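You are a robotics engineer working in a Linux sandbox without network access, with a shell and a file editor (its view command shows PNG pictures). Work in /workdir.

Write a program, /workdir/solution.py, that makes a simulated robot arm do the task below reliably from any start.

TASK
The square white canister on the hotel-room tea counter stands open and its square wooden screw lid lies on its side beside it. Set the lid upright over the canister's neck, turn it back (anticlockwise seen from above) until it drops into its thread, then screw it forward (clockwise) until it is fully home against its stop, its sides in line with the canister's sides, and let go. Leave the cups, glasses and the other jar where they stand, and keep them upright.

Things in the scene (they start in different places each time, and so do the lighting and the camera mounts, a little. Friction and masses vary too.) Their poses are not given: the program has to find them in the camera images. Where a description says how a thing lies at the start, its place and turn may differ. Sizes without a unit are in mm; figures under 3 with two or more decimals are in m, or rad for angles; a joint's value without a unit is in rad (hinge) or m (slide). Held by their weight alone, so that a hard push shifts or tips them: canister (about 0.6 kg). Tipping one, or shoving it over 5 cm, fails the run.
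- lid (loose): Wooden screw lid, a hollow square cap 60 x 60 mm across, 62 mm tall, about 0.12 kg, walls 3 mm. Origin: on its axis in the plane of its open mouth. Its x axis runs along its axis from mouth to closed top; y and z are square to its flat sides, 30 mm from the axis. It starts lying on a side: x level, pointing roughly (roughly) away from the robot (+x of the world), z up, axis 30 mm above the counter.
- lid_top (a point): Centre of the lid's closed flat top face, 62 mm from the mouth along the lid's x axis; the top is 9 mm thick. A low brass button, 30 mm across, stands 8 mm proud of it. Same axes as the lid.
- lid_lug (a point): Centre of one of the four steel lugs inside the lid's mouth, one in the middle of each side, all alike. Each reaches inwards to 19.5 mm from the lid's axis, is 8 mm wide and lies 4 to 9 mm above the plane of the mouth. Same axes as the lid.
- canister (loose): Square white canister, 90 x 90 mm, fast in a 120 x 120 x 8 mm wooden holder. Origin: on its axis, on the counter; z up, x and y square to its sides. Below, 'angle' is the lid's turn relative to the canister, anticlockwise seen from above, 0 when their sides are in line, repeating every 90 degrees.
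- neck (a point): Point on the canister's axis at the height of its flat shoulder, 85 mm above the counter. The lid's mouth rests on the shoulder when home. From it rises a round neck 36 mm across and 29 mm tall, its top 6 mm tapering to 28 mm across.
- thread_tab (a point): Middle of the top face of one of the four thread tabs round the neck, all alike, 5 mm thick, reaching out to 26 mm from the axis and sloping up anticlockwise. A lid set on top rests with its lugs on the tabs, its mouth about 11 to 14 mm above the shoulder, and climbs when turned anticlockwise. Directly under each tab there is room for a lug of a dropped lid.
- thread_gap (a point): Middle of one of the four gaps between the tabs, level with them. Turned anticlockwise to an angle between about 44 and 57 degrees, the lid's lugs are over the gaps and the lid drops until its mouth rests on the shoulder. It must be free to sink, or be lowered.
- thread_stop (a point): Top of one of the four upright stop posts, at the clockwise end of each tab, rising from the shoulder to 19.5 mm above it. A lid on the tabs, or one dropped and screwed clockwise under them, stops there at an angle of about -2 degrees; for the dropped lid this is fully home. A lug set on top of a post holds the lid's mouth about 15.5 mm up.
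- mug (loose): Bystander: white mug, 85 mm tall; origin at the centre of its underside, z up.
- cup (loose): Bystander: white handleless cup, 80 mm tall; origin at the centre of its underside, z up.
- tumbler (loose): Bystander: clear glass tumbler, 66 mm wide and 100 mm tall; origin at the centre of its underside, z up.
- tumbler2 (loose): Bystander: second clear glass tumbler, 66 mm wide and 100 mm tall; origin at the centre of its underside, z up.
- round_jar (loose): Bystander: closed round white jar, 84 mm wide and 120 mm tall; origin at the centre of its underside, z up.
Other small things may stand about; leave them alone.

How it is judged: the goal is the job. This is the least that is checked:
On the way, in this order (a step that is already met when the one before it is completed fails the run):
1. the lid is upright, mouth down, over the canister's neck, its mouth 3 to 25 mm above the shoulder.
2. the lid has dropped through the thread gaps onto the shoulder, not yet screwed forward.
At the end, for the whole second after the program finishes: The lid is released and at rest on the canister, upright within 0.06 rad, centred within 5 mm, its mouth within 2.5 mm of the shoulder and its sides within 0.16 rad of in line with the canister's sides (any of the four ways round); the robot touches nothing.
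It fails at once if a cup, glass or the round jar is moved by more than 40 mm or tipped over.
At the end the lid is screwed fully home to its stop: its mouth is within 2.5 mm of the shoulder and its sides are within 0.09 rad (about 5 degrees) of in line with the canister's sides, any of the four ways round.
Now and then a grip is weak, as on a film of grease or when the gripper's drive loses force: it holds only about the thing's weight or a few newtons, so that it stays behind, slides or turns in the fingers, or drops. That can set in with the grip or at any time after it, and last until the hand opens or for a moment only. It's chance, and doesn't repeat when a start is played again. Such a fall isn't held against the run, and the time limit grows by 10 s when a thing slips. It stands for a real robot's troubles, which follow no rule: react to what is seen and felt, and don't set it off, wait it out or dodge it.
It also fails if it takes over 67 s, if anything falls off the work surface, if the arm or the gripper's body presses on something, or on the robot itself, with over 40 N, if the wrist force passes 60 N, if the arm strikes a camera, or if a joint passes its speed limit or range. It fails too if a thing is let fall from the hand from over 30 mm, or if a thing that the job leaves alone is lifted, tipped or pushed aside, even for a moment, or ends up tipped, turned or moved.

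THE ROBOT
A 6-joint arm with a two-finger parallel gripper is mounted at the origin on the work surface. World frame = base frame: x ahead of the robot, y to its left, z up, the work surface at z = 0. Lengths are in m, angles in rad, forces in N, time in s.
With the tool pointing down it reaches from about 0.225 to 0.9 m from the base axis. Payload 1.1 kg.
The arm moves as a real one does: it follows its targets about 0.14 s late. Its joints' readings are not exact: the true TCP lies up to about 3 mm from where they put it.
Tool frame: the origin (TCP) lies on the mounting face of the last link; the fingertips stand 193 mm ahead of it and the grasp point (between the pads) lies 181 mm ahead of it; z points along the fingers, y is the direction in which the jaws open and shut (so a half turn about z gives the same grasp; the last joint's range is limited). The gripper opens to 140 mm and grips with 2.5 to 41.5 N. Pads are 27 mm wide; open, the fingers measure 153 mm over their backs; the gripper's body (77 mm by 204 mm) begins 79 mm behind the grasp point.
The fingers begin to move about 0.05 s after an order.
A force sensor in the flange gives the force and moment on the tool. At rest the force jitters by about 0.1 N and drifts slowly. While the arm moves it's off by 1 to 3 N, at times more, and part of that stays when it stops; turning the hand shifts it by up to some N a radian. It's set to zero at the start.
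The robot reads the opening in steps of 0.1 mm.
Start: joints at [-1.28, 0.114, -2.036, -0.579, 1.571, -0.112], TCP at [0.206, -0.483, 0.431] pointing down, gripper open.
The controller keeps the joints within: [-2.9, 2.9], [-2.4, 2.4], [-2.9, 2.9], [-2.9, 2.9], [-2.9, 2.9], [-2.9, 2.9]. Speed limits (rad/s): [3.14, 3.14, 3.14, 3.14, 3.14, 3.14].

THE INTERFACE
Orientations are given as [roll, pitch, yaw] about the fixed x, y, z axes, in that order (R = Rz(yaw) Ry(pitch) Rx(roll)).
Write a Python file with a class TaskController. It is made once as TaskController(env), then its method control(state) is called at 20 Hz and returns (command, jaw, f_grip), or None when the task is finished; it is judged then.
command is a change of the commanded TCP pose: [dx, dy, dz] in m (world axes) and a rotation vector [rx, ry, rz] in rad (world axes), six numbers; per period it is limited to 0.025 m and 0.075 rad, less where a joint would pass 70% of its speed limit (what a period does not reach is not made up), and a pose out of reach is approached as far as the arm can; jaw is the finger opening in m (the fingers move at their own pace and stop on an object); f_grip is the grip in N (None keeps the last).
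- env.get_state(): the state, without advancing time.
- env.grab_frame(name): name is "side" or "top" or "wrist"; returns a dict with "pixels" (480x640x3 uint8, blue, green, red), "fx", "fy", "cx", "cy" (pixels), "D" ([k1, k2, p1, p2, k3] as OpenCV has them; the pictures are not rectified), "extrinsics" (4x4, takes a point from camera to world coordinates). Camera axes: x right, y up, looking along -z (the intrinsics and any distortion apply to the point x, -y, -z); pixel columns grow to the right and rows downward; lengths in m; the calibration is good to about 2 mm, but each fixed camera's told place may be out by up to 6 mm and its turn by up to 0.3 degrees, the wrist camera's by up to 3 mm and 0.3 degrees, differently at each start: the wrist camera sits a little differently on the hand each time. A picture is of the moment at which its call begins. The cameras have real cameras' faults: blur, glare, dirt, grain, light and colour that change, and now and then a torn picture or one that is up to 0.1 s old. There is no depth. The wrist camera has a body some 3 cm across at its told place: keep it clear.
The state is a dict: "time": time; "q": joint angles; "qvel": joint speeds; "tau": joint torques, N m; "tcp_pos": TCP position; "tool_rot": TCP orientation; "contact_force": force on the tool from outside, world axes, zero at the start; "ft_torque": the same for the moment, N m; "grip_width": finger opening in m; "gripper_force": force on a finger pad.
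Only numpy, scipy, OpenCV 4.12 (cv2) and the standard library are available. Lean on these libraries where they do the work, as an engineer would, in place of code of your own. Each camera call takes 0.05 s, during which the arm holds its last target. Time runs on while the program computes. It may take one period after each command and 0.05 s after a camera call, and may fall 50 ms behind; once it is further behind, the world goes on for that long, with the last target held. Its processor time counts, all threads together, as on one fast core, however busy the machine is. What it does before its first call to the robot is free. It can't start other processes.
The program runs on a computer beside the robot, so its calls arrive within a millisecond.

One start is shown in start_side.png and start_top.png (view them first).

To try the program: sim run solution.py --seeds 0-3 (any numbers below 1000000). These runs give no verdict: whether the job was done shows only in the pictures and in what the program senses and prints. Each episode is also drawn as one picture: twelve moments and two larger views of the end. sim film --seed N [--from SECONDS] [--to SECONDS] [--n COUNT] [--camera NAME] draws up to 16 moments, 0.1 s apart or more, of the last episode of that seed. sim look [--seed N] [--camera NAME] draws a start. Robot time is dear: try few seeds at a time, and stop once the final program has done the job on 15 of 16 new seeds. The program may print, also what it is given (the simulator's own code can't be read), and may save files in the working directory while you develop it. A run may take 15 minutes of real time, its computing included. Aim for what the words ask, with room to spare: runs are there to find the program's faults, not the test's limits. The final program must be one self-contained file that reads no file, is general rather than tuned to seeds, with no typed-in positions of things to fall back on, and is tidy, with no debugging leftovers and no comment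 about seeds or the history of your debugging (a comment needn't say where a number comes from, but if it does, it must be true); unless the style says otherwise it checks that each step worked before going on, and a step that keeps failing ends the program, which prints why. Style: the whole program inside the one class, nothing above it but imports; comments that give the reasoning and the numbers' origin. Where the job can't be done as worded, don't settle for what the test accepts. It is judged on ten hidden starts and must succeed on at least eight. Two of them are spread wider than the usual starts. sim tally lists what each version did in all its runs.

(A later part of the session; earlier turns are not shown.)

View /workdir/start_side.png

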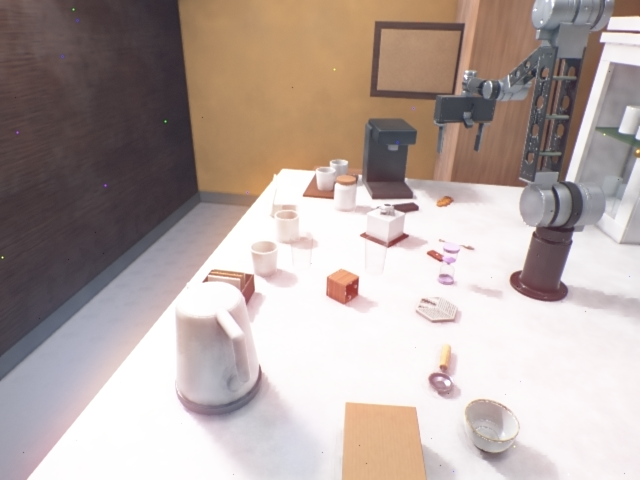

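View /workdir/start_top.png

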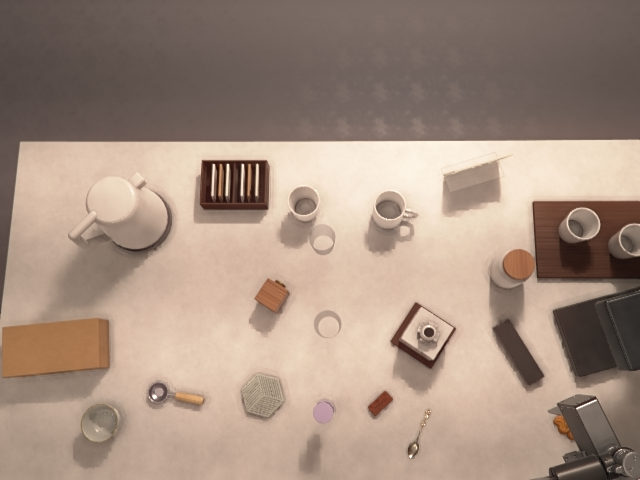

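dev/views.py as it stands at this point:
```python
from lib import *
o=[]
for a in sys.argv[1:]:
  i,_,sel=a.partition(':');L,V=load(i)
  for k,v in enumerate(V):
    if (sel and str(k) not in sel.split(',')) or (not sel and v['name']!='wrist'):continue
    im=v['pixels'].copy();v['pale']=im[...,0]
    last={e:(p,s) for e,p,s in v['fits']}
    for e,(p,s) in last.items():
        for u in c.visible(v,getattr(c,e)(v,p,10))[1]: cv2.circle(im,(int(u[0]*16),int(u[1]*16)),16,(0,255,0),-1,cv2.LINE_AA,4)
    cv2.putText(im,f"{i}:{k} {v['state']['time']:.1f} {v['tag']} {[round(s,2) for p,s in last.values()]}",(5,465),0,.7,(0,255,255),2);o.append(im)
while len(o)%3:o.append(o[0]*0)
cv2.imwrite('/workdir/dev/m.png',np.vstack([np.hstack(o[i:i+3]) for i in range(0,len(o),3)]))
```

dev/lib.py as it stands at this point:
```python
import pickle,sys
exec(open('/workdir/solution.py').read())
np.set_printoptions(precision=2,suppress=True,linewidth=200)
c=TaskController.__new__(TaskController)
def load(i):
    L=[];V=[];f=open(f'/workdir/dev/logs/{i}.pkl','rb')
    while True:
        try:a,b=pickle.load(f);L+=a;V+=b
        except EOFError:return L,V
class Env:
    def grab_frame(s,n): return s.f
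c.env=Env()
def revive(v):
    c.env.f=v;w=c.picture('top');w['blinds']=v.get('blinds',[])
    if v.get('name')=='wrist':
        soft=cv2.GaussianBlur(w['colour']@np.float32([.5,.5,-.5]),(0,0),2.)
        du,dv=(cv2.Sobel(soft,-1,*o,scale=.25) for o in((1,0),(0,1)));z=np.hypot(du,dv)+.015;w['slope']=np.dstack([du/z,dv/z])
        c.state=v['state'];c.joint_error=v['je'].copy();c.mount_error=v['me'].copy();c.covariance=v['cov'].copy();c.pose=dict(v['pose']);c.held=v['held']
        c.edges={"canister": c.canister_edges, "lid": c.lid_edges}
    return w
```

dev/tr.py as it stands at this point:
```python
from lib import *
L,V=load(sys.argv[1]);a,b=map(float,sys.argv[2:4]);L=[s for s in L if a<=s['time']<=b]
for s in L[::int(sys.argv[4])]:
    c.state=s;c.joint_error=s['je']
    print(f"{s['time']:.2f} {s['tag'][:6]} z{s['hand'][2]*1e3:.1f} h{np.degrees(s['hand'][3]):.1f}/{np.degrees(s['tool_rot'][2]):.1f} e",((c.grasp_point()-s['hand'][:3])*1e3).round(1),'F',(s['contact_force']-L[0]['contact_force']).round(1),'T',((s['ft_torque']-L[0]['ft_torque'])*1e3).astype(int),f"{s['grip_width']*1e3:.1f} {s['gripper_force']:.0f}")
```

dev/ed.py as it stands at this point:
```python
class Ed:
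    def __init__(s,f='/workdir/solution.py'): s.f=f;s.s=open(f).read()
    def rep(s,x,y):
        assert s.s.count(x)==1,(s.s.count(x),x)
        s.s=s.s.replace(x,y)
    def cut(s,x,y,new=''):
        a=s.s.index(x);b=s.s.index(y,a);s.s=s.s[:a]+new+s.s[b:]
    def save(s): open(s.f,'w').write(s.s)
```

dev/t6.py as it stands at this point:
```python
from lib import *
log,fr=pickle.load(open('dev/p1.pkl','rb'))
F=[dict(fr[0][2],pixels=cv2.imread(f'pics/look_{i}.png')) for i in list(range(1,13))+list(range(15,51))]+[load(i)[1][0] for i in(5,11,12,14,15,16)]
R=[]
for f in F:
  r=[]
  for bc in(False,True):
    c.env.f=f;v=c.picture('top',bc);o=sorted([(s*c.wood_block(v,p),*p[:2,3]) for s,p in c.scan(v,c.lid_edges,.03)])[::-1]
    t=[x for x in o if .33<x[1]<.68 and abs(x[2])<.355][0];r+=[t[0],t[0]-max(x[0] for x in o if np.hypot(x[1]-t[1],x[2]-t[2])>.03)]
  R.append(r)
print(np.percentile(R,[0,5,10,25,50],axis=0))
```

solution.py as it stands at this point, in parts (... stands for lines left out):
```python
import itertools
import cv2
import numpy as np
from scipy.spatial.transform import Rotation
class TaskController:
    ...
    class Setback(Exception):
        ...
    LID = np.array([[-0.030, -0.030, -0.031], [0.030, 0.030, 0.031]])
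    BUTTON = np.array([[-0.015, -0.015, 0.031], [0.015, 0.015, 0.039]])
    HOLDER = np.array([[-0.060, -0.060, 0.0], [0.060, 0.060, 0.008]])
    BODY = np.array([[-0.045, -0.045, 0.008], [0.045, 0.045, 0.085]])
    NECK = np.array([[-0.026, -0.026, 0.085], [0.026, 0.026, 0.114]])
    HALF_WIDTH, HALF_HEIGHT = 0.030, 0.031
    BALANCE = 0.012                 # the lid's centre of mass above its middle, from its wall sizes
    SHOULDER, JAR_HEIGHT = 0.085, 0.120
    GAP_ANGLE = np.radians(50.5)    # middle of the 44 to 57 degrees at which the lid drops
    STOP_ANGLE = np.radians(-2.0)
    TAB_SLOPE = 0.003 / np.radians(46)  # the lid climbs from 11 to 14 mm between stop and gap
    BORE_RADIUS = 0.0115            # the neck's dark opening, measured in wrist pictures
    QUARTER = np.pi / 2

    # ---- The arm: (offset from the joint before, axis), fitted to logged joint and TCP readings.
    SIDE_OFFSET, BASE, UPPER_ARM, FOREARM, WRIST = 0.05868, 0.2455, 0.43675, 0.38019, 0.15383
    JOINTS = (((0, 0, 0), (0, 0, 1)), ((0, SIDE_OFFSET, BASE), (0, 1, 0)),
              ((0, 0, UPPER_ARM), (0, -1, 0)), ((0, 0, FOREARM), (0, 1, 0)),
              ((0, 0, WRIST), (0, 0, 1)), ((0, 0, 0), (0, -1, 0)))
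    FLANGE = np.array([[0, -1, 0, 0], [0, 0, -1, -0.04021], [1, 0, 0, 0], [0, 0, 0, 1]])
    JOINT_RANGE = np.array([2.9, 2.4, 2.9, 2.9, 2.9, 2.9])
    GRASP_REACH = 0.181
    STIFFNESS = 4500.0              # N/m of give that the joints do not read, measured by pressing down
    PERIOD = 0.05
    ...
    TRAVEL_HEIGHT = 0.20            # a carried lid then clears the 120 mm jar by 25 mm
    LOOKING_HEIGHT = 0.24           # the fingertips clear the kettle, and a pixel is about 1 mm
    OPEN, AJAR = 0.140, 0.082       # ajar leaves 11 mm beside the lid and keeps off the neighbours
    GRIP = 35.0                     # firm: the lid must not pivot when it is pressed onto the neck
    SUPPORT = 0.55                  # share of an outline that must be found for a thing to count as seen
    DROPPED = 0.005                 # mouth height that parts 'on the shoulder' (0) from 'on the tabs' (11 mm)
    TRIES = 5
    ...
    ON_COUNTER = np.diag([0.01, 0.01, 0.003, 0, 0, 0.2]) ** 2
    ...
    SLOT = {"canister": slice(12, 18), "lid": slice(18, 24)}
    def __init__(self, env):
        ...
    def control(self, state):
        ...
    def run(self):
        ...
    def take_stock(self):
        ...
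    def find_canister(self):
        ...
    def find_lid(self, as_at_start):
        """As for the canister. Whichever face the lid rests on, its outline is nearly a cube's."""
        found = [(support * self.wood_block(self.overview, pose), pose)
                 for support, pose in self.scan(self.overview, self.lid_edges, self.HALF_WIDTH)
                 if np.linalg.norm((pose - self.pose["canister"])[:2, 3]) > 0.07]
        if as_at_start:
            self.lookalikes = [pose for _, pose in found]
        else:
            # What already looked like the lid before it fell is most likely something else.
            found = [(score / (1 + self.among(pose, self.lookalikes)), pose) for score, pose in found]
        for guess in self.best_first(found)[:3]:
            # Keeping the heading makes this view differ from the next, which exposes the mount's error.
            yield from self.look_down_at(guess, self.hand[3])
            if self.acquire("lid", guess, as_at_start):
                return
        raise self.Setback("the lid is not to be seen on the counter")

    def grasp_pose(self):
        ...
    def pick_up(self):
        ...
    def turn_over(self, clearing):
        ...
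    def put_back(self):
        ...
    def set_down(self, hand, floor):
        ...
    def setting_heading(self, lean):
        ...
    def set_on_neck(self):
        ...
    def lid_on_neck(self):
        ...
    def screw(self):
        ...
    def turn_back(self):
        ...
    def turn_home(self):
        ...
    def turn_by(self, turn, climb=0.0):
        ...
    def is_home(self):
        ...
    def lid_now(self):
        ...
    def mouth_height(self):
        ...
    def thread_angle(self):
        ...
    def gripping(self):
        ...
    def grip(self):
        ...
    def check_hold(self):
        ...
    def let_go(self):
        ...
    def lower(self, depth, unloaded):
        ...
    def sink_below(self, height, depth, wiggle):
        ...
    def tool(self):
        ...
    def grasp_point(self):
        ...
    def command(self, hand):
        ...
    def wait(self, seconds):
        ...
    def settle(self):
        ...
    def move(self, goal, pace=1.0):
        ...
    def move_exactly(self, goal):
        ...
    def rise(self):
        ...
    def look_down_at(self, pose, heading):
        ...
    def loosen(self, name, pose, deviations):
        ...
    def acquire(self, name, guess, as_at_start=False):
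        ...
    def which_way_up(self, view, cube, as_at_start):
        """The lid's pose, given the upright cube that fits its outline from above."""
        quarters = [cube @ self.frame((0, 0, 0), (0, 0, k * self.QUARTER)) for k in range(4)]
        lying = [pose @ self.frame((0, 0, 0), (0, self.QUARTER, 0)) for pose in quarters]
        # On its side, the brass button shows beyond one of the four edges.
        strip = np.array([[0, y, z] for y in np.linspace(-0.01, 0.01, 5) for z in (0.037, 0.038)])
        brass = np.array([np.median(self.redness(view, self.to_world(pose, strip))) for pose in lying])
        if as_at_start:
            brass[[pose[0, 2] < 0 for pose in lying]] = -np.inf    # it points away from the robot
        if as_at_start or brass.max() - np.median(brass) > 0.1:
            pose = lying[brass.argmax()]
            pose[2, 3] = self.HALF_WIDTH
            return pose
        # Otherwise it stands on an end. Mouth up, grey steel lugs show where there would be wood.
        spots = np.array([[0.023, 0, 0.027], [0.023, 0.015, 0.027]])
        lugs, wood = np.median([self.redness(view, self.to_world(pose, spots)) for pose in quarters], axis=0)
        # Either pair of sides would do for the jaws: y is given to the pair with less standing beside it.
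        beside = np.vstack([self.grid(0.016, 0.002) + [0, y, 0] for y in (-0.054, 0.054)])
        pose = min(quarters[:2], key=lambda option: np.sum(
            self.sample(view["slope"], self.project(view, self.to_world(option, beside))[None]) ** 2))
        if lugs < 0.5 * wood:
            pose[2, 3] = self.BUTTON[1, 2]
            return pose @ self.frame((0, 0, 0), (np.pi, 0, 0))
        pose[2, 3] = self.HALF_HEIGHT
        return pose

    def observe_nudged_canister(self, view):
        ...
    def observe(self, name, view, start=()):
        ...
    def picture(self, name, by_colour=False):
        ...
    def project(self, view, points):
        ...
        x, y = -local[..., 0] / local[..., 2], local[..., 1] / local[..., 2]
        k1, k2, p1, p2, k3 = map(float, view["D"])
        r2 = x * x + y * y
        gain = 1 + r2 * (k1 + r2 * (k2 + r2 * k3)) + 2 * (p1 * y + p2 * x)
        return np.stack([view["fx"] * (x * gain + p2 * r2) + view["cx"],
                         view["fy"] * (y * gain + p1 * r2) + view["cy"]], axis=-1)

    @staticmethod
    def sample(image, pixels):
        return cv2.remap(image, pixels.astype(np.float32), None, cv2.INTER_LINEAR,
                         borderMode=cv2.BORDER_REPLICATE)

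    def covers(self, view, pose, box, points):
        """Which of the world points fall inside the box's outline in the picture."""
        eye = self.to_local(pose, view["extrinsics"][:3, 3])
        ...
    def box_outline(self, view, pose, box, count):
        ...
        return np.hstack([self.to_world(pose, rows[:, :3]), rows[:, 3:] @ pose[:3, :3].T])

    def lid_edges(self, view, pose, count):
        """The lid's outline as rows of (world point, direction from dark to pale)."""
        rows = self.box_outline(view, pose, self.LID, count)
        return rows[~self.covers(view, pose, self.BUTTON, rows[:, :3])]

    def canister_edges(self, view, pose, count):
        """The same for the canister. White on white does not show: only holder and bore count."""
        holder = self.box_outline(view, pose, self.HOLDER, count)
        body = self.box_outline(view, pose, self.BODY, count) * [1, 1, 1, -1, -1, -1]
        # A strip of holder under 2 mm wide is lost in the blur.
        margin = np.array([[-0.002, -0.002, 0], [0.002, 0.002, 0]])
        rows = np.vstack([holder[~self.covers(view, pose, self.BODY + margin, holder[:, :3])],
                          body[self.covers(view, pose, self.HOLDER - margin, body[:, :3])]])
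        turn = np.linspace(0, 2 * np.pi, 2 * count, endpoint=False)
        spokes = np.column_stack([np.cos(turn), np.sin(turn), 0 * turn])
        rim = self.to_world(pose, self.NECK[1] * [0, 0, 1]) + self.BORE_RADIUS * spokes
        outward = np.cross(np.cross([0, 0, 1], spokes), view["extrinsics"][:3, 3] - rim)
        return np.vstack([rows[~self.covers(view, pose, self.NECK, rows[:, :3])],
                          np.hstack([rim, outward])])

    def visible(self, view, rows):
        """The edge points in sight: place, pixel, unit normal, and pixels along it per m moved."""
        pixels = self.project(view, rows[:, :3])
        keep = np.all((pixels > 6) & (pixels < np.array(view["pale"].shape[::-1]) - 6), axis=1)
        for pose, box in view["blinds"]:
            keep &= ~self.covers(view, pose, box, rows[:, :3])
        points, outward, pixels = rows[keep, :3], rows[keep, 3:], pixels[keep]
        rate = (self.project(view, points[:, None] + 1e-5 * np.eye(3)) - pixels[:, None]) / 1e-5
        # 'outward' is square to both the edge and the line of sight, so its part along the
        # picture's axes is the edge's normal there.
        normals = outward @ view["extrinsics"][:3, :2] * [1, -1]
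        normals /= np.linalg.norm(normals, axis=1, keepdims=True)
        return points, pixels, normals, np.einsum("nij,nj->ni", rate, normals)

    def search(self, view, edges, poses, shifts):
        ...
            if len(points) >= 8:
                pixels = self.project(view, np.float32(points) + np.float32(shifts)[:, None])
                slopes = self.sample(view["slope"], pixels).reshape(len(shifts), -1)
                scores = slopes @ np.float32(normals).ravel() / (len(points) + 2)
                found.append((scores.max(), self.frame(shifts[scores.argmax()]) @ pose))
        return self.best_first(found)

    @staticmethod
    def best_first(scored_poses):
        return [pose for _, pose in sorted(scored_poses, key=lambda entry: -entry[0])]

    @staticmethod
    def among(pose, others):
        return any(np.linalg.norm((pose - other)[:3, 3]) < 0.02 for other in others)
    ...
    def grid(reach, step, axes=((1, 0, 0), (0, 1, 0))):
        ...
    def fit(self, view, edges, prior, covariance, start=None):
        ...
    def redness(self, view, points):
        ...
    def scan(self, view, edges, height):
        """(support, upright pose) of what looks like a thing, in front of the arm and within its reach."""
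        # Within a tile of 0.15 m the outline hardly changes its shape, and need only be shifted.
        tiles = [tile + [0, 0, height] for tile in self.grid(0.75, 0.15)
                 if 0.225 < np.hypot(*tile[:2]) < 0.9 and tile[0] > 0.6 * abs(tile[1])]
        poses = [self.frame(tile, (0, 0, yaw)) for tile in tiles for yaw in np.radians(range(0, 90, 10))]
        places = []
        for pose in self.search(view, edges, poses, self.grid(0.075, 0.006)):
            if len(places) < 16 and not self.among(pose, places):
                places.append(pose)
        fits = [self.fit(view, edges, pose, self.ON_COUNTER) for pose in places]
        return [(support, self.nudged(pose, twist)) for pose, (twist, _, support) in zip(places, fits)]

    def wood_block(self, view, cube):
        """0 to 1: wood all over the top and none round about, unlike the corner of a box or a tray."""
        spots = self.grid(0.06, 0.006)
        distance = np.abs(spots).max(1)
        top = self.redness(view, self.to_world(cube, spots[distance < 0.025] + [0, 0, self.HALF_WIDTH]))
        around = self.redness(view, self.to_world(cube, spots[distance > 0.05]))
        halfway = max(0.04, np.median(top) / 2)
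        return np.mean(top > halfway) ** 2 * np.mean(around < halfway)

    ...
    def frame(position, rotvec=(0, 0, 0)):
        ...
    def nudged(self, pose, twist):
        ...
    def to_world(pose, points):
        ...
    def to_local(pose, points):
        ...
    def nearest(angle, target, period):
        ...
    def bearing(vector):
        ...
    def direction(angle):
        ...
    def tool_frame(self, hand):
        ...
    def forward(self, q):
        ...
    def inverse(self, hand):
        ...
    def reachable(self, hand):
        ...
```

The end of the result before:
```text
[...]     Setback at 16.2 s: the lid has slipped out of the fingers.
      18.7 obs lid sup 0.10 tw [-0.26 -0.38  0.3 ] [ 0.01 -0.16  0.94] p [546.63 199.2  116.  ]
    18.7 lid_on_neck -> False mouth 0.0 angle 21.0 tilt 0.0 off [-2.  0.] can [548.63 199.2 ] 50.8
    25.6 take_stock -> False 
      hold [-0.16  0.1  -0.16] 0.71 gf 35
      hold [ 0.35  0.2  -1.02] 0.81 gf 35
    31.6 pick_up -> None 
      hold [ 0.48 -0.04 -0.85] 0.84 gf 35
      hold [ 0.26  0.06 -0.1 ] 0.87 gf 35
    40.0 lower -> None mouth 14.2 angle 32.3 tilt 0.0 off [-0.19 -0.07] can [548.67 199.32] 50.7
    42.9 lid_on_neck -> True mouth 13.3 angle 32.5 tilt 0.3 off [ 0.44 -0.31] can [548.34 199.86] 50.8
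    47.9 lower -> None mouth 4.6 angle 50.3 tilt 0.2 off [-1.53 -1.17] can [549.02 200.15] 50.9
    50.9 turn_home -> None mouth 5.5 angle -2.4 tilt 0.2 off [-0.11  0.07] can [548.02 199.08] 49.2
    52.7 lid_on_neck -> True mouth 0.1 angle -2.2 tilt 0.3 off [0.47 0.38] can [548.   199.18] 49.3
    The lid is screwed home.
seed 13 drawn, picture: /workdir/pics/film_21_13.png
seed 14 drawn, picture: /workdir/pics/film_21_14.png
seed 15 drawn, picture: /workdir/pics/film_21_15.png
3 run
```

```bash
cd /workdir; python3 dev/views.py 17:10,11,13,20 18:11,13 19:10,11,13,18,19,20; python3 - <<'E'
import sys;sys.path.insert(0,'dev')
from lib import *
L,V=load(19);F=np.array([s['contact_force'] for s in L]);k=np.linalg.norm(F,axis=1).argmax();t=L[k]['time'];print(t)
import os;sys.stdout.flush();os.system(f'python3 dev/tr.py 19 {t-1.2} {t+1.5} 2')
E
python3 dev/tr.py 17 27.5 29.2 3; sed -i 's/^  R.append(r)/  R.append(r);print(len(R),np.array(o[:4]).ravel()) if r[3]<.1 else 0/' dev/t6.py; python3 dev/t6.py
```

View /workdir/dev/m.png

```text
28.6
27.45 pick_u z167.0 h-152.1/-151.7 e [0.  1.1 0.8] F [0. 0. 0.] T [0 0 0] 82.0 0
27.55 pick_u z167.0 h-152.1/-152.0 e [0.1 0.7 0.9] F [ 0.9 -0.  -0.7] T [ 5 -1 -1] 82.0 0
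27.65 pick_u z167.0 h-152.1/-152.0 e [-0.   0.4  0.8] F [ 0.5  0.3 -0.3] T [-1  3 -8] 82.0 0
27.75 pick_u z167.0 h-152.1/-152.1 e [-0.1  0.2  0.7] F [ 0.4  0.3 -0.3] T [ 7  3 -4] 82.0 0
28.00 pick_u z166.0 h-152.1/-152.1 e [-0.2 -0.   1.7] F [ 0.4  0.  -0.3] T [ 6 -3 -5] 82.0 0
28.10 pick_u z160.1 h-152.1/-152.1 e [-0.1 -0.   7.3] F [ 0.1  0.  -0.8] T [ 6  0 -4] 82.0 0
28.20 pick_u z146.0 h-152.1/-152.1 e [ 0.1 -0.  19.5] F [ 0.  -0.8 -0.3] T [23 -6 19] 82.0 0
28.30 pick_u z124.8 h-152.1/-152.1 e [ 0.5 -0.  33.3] F [-0.5 -1.4 -0.3] T [ 40 -19  17] 82.0 0
28.40 pick_u z101.0 h-152.1/-152.1 e [ 0.6 -0.  41.8] F [ 1.2 -1.6  0.5] T [15 -4 14] 82.0 0
28.50 pick_u z78.0 h-152.1/-152.1 e [ 0.4 -0.  43.4] F [ 2.3 -0.9  0.2] T [ 5  0 15] 82.0 0
28.60 pick_u z59.9 h-152.1/-151.7 e [ 7.   0.9 46.9] F [-1.5  5.8 34.9] T [  895 -2823   461] 82.0 15
28.70 pick_u z50.0 h-152.1/-151.7 e [ 9.4  0.1 38.5] F [ 0.2 -1.3  1.6] T [-116  -28  -43] 82.0 0
28.80 pick_u z47.2 h-152.1/-152.1 e [-1.3  0.  11.4] F [-0.8 -1.1 -3.5] T [ 0 89 27] 82.0 0
28.90 pick_u z47.0 h-152.1/-152.1 e [-2.2 -0.   1.5] F [ 0.3 -0.6 -2.1] T [20  0 13] 82.0 0
29.00 pick_u z47.0 h-152.1/-152.1 e [-1.5 -0.1 -0. ] F [ 0.4 -1.1 -1.9] T [ 41 -12  21] 82.0 0
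29.10 pick_u z47.0 h-152.1/-152.0 e [-0.5 -0.1  0.9] F [-0.2 -1.2 -0.7] T [ 42 -19  10] 82.0 0
29.20 pick_u z47.0 h-152.1/-152.0 e [-0.2 -0.1  1.1] F [-0.1 -1.1 -0.5] T [ 33 -11  14] 82.0 0
29.45 pick_u z47.0 h-152.1/-152.0 e [-0.1  0.   0.9] F [ 0.3 -1.2 -0.7] T [ 31 -13  11] 82.0 0
29.55 pick_u z47.0 h-152.1/-152.0 e [-0.1  0.   0.7] F [ 0.2 -1.1 -0.7] T [26 -2 13] 68.5 0
29.65 pick_u z47.0 h-152.1/-152.0 e [-0.1 -0.1  0.7] F [ 0.  -1.1 -0.3] T [64 24 16] 59.9 35
29.75 pick_u z47.0 h-152.1/-152.0 e [-0.1 -0.1  0.7] F [-0.1 -1.3  0.4] T [76 42 25] 59.9 35
29.85 pick_u z50.4 h-152.1/-152.0 e [-0.1 -0.1 -2.8] F [-0.1 -1.1  0.5] T [112  31  26] 59.9 35
29.95 pick_u z58.6 h-152.1/-152.0 e [ -0.2  -0.2 -10.8] F [-0.3 -0.9 -1.7] T [-26  61   0] 59.9 35
30.05 pick_u z62.0 h-152.1/-152.0 e [ -0.5  -0.2 -10.6] F [ 0.6 -0.9 -2. ] T [-4 59  5] 59.9 35
27.50 pick_u z132.8 h47.9/47.7 e [ 0.9  0.3 32.8] F [0. 0. 0.] T [0 0 0] 82.0 0
27.65 pick_u z97.2 h47.9/47.7 e [ 0.7  0.2 42.8] F [ 0.3 -0.9 -1.7] T [23 -2 13] 82.0 0
27.80 pick_u z67.9 h47.9/47.7 e [ 0.4 -0.2 37.7] F [-1.1 -1.8  5.4] T [-1000   375    56] 82.0 3
27.95 pick_u z56.0 h47.9/47.8 e [ 0.1 -0.1 18.9] F [ 0.6 -0.2 -1.1] T [-92 -17  42] 82.0 0
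28.10 pick_u z55.0 h47.9/47.7 e [1.2 0.4 4.9] F [0.5 0.8 0.6] T [-186  -41   70] 82.0 1
28.25 pick_u z55.0 h47.9/47.7 e [0.4 0.4 1. ] F [0.1 0.2 1.4] T [-163  -53   77] 82.0 1
28.40 pick_u z55.0 h47.9/47.7 e [0.4 0.4 0.9] F [-0.3  0.1  1.3] T [-160  -60   81] 82.0 1
28.70 pick_u z55.0 h47.9/47.7 e [0.5 0.5 0.8] F [0.4 0.4 6.3] T [-571  161   12] 73.3 32
28.85 pick_u z55.0 h47.9/47.7 e [0.6 0.5 0.8] F [-0.3  1.   6.9] T [-580  237  -44] 73.1 33
29.00 take_s z55.0 h47.9/47.7 e [0.6 0.5 0.8] F [-0.1  1.1  6.9] T [-580  232  -40] 73.1 33
29.15 take_s z55.0 h47.9/47.8 e [-0.6  0.4 -0.6] F [-0.4 -0.7 -0.9] T [ 14 -34  31] 81.5 0
31 [ 0.44  0.62 -0.51  0.43  0.45  0.29  0.32  0.69 -0.42  0.3   0.82  0.35]
40 [ 0.52  0.39 -0.39  0.44  0.3  -0.43  0.37  0.49  0.34  0.33  0.77  0.02]
52 [ 0.43  0.65 -0.46  0.3   0.37  0.59  0.28  0.71  0.08  0.26  0.6  -0.54]
[[ 0.08 -0.34  0.08 -0.35]
 [ 0.5   0.05  0.56  0.07]
 [ 0.64  0.11  0.65  0.15]
 [ 0.69  0.21  0.69  0.22]
 [ 0.85  0.34  0.86  0.33]]
```

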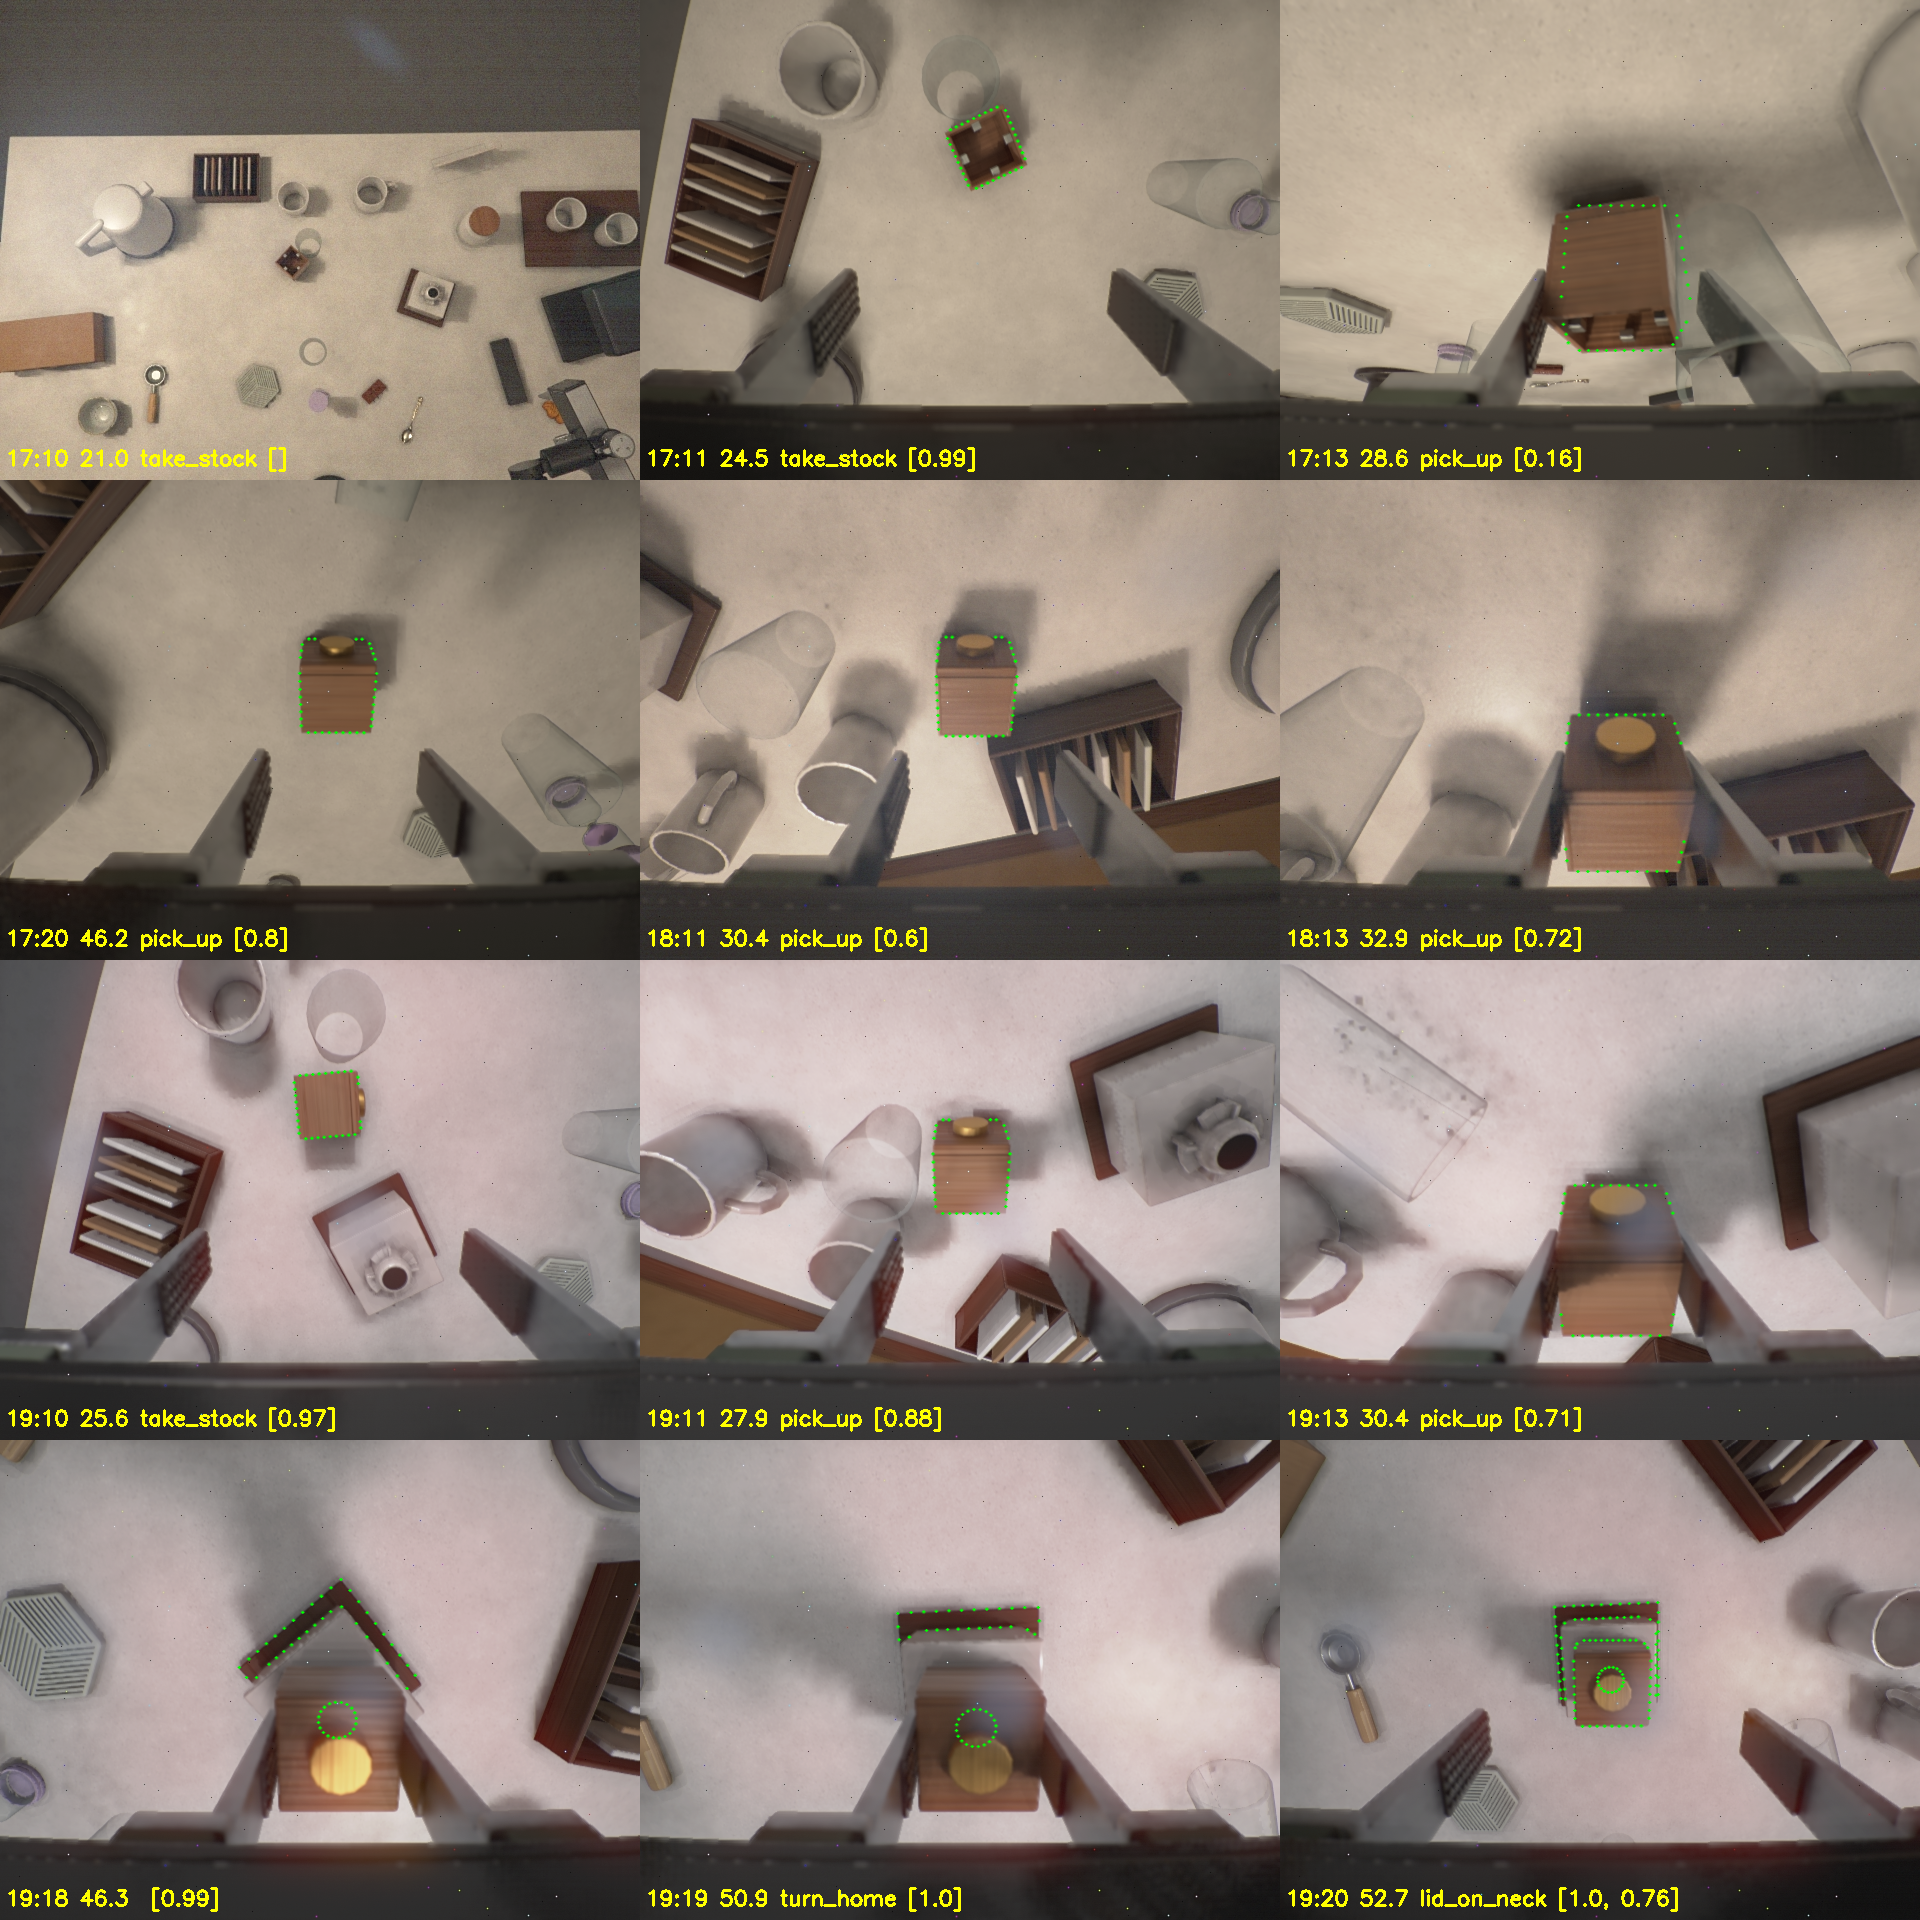

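```bash
cd /workdir; cat > dev/t7.py <<'E'
from lib import *
log,fr=pickle.load(open('dev/p1.pkl','rb'))
F=[(dict(fr[0][2],pixels=cv2.imread(f'pics/look_{i}.png')),p) for i,p in((33,(.45,.29)),(42,(.49,.34)))]+[(load(14)[1][0],(.38,-.27)),(load(16)[1][0],(.543,.168))]
o=[]
for f,t in F:
    c.env.f=f;v=c.picture('top');u=c.project(v,np.array([*t,.03]));k=6;M=np.array([[k,0,200-k*u[0]],[0,k,200-k*u[1]]]);im=cv2.warpAffine(f['pixels'],M,(400,400),flags=cv2.INTER_CUBIC)
    for n,(s,p) in enumerate(c.scan(v,c.lid_edges,.03)):
        if np.hypot(*(p[:2,3]-t))<.04:
            g=c.grid(.06,.006);d=abs(g).max(1)
            print(t,n,round(s,2),round(c.wood_block(v,p),2),np.percentile(c.redness(v,c.to_world(p,g[d<.025]+[0,0,.03])),[10,50,90]),np.percentile(c.redness(v,c.to_world(p,g[d>.05])),[10,50,90]))
            for q in c.visible(v,c.lid_edges(v,p,10))[1]: cv2.circle(im,(q*k+M[:,2]).astype(int),2,(0,255,0),-1)
    o.append(im)
cv2.imwrite('dev/m.png',np.hstack(o))
E
python3 dev/t7.py
```

View /workdir/dev/m.png

```text
(0.45, 0.29) 0 0.45 1.0 [0.33 0.4  0.44] [0.01 0.03 0.04]
(0.49, 0.34) 0 0.89 1.0 [0.36 0.37 0.39] [-0.04 -0.03  0.08]
(0.38, -0.27) 2 0.77 0.1 [0.03 0.03 0.05] [-0.03 -0.02 -0.01]
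(0.543, 0.168) 1 0.43 0.88 [0.22 0.3  0.34] [-0.01  0.    0.02]
```

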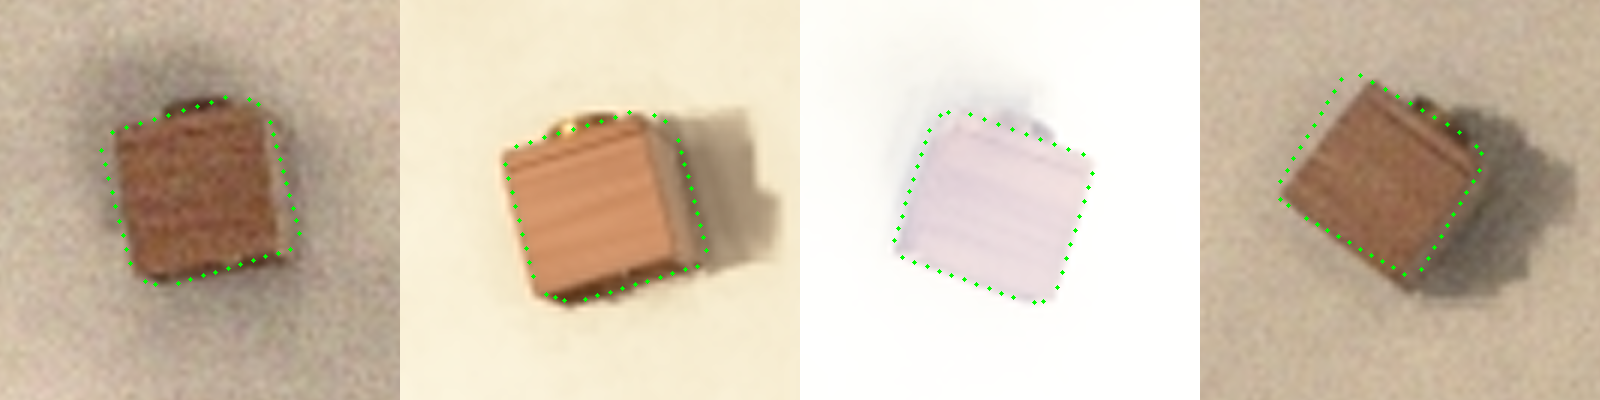

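```bash
cd /workdir; cat > dev/edit6.py <<'E'
from ed import Ed
e=Ed()
e.cut("        found = [(support * self.wood_block","        if as_at_start:",'''        found = [(support * self.wood_block(self.overview, pose), pose)
                 for edges in (self.lid_edges, self.upper_face_edges)
                 for support, pose in self.scan(self.overview, edges, self.HALF_WIDTH)
                 if np.linalg.norm((pose - self.pose["canister"])[:2, 3]) > 0.07]
''')
e.rep("for guess in self.best_first(found)[:3]:","for guess in self.distinct(self.best_first(found), 4):")
e.cut("        places = []\n","        fits = [",'''        places = self.distinct(self.search(view, edges, poses, self.grid(0.075, 0.006)), 16)
''')
e.rep("    @staticmethod\n    def grid(",'''    def distinct(self, poses, count):
        """The first few of the poses that are in different places."""
        kept = []
        for pose in poses:
            if len(kept) < count and not self.among(pose, kept):
                kept.append(pose)
        return kept

    @staticmethod
    def grid(''')
e.rep("    def canister_edges(",'''    def upper_face_edges(self, view, pose, count):
        """An upright lid's upper face alone: at a grazing angle its sides may mirror the counter."""
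        return self.box_outline(view, pose, np.array([self.LID[1] * [-1, -1, 0.99], self.LID[1]]), count)

    def ring_edges(self, view, centre, radius, count):
        """A level circle, darker inside than out."""
        spokes = np.array([self.direction(a) for a in np.linspace(0, 2 * np.pi, count, endpoint=False)])
        rim = centre + radius * spokes
        return np.hstack([rim, np.cross(np.cross([0, 0, 1], spokes), view["extrinsics"][:3, 3] - rim)])

    def glass_edges(self, view, pose, count):
        return self.ring_edges(view, pose[:3, 3], self.GLASS_RADIUS, 8 * count)

    def canister_edges(''')
e.cut("        turn = np.linspace(0, 2 * np.pi, 2 * count","    def visible",'''        bore = self.ring_edges(view, self.to_world(pose, self.NECK[1] * [0, 0, 1]), self.BORE_RADIUS, 2 * count)
        return np.vstack([rows[~self.covers(view, pose, self.NECK, rows[:, :3])], bore])

''')
e.rep('"""The same for the canister. White','"""The canister\'s outline. White')
e.rep("halfway = max(0.04, np.median(top) / 2)","# Even in the worst glare met, wood was still 0.05 redder than the counter beside it.\n        halfway = np.median(around) + max(0.02, (np.median(top) - np.median(around)) / 2)")
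e.rep("    GAP_ANGLE =","    GLASS_RADIUS, GLASS_HEIGHT = 0.033, 0.100\n    GAP_ANGLE =")
e.save()
E
python3 dev/edit6.py; cat > dev/t6.py <<'E'
from lib import *
log,fr=pickle.load(open('dev/p1.pkl','rb'))
F=[dict(fr[0][2],pixels=cv2.imread(f'pics/look_{i}.png')) for i in list(range(1,13))+list(range(15,51))]+[load(i)[1][0] for i in(5,11,12,14,15,16)]
R=[]
for f in F:
    c.env.f=f;v=c.picture('top');A=sorted(c.scan(v,c.canister_edges,0),key=lambda e:-e[0]);C=A[0][1]
    o=sorted([(s*c.wood_block(v,p),*p[:2,3]) for e in(c.lid_edges,c.upper_face_edges) for s,p in c.scan(v,e,.03) if np.hypot(*(p-C)[:2,3])>.07])[::-1]
    t=[x for x in o if .33<x[1]<.68 and abs(x[2])<.355][0];r=[t[0],t[0]-max(x[0] for x in o if np.hypot(x[1]-t[1],x[2]-t[2])>.03),A[0][0],A[0][0]-max(s for s,p in A if not c.among(p,[C]))]
    R.append(r)
    if r[1]<.15:print(len(R),np.array(o[:4]).ravel())
print(np.percentile(R,[0,5,10,25,50],axis=0))
for i,k in((16,11),(17,11),(17,14),(19,10),(18,10),(12,3),(13,3),(11,3),(14,3),(4,3),(6,3),(0,3)):
    v=load(i)[1][k];w=revive(v);p=v['fits'][0][1]
    g=c.search(w,c.glass_edges,[c.frame([*p[:2,3],.1])],np.array([x for x in c.grid(.1,.002) if np.hypot(*x[:2])>.055]))[0]
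    _,px,n,_=c.visible(w,c.glass_edges(w,g,5));sl=(c.sample(w['slope'],px[None])[0]*n).sum(1)
    print(i,k,c.to_local(p,g[:3,3])[:2]*1e3,round(sl.mean(),2),np.percentile(sl,[25,50]),round(c.wood_block(w,p),2))
E
python3 dev/t6.py
```

```text
5 [ 0.63  0.58  0.24  0.63  0.58  0.24  0.58  0.31 -0.39  0.47  0.4  -0.36]
9 [ 0.68  0.59  0.16  0.55  0.72 -0.41  0.54  0.31 -0.43  0.53  0.31 -0.43]
15 [ 0.65  0.42 -0.18  0.62  0.42 -0.17  0.59  0.36 -0.33  0.53  0.26 -0.36]
17 [ 0.66  0.42 -0.25  0.64  0.36 -0.41  0.61  0.27 -0.4   0.59  0.42 -0.25]
25 [ 0.53  0.6  -0.3   0.51  0.71 -0.4   0.45  0.71 -0.4   0.33  0.82 -0.09]
28 [ 0.86  0.56 -0.13  0.85  0.55 -0.12  0.8   0.61 -0.45  0.51  0.62 -0.46]
32 [ 0.63  0.47  0.25  0.54  0.67 -0.39  0.52  0.47  0.25  0.44  0.43 -0.34]
33 [ 0.87  0.63  0.19  0.87  0.63  0.19  0.85  0.64 -0.4   0.55  0.65 -0.41]
35 [ 0.8   0.43  0.26  0.75  0.43  0.26  0.73  0.65 -0.44  0.53  0.65 -0.45]
43 [ 0.92  0.51 -0.21  0.91  0.5  -0.2   0.84  0.69 -0.39  0.8   0.51 -0.21]
45 [ 0.9   0.57 -0.11  0.88  0.58 -0.11  0.8   0.58 -0.41  0.54  0.58 -0.42]
47 [ 0.87  0.47 -0.13  0.84  0.46 -0.13  0.74  0.67 -0.42  0.51  0.41 -0.38]
48 [ 0.82  0.42 -0.2   0.7   0.71 -0.    0.65  0.42 -0.2   0.52  0.71 -0.  ]
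49 [ 0.68  0.57  0.22  0.62  0.57  0.22  0.6   0.31 -0.41  0.48  0.31 -0.42]
[[0.53 0.01 0.57 0.03]
 [0.64 0.04 0.69 0.18]
 [0.67 0.06 0.74 0.26]
 [0.8  0.14 0.85 0.31]
 [0.86 0.3  0.95 0.41]]
16 11 [ 46.87 -58.13] 0.47 [0.5  0.53] 0.9
17 11 [ -0.03 -56.64] 0.15 [-0.1   0.28] 0.9
17 14 [  0.81 -56.63] 0.21 [-0.    0.39] 0.9
19 10 [-17.43 -67.65] 0.52 [0.37 0.57] 1.0
18 10 [-66.03 -23.33] 0.48 [0.42 0.51] 1.0
12 3 [ 93.6  -53.29] 0.19 [0.11 0.23] 1.0
13 3 [-114.95  -57.88] 0.16 [0.03 0.13] 1.0
11 3 [-123.95   68.09] 0.12 [-0.02  0.05] 1.0
14 3 [-98.56 -19.63] 0.35 [0.16 0.3 ] 1.0
4 3 [-57.59 -78.86] 0.24 [0.02 0.18] 1.0
6 3 [ -12.98 -104.31] 0.12 [0.03 0.14] 1.0
0 3 [ -7.99 -54.88] 0.13 [0.02 0.12] 1.0
```

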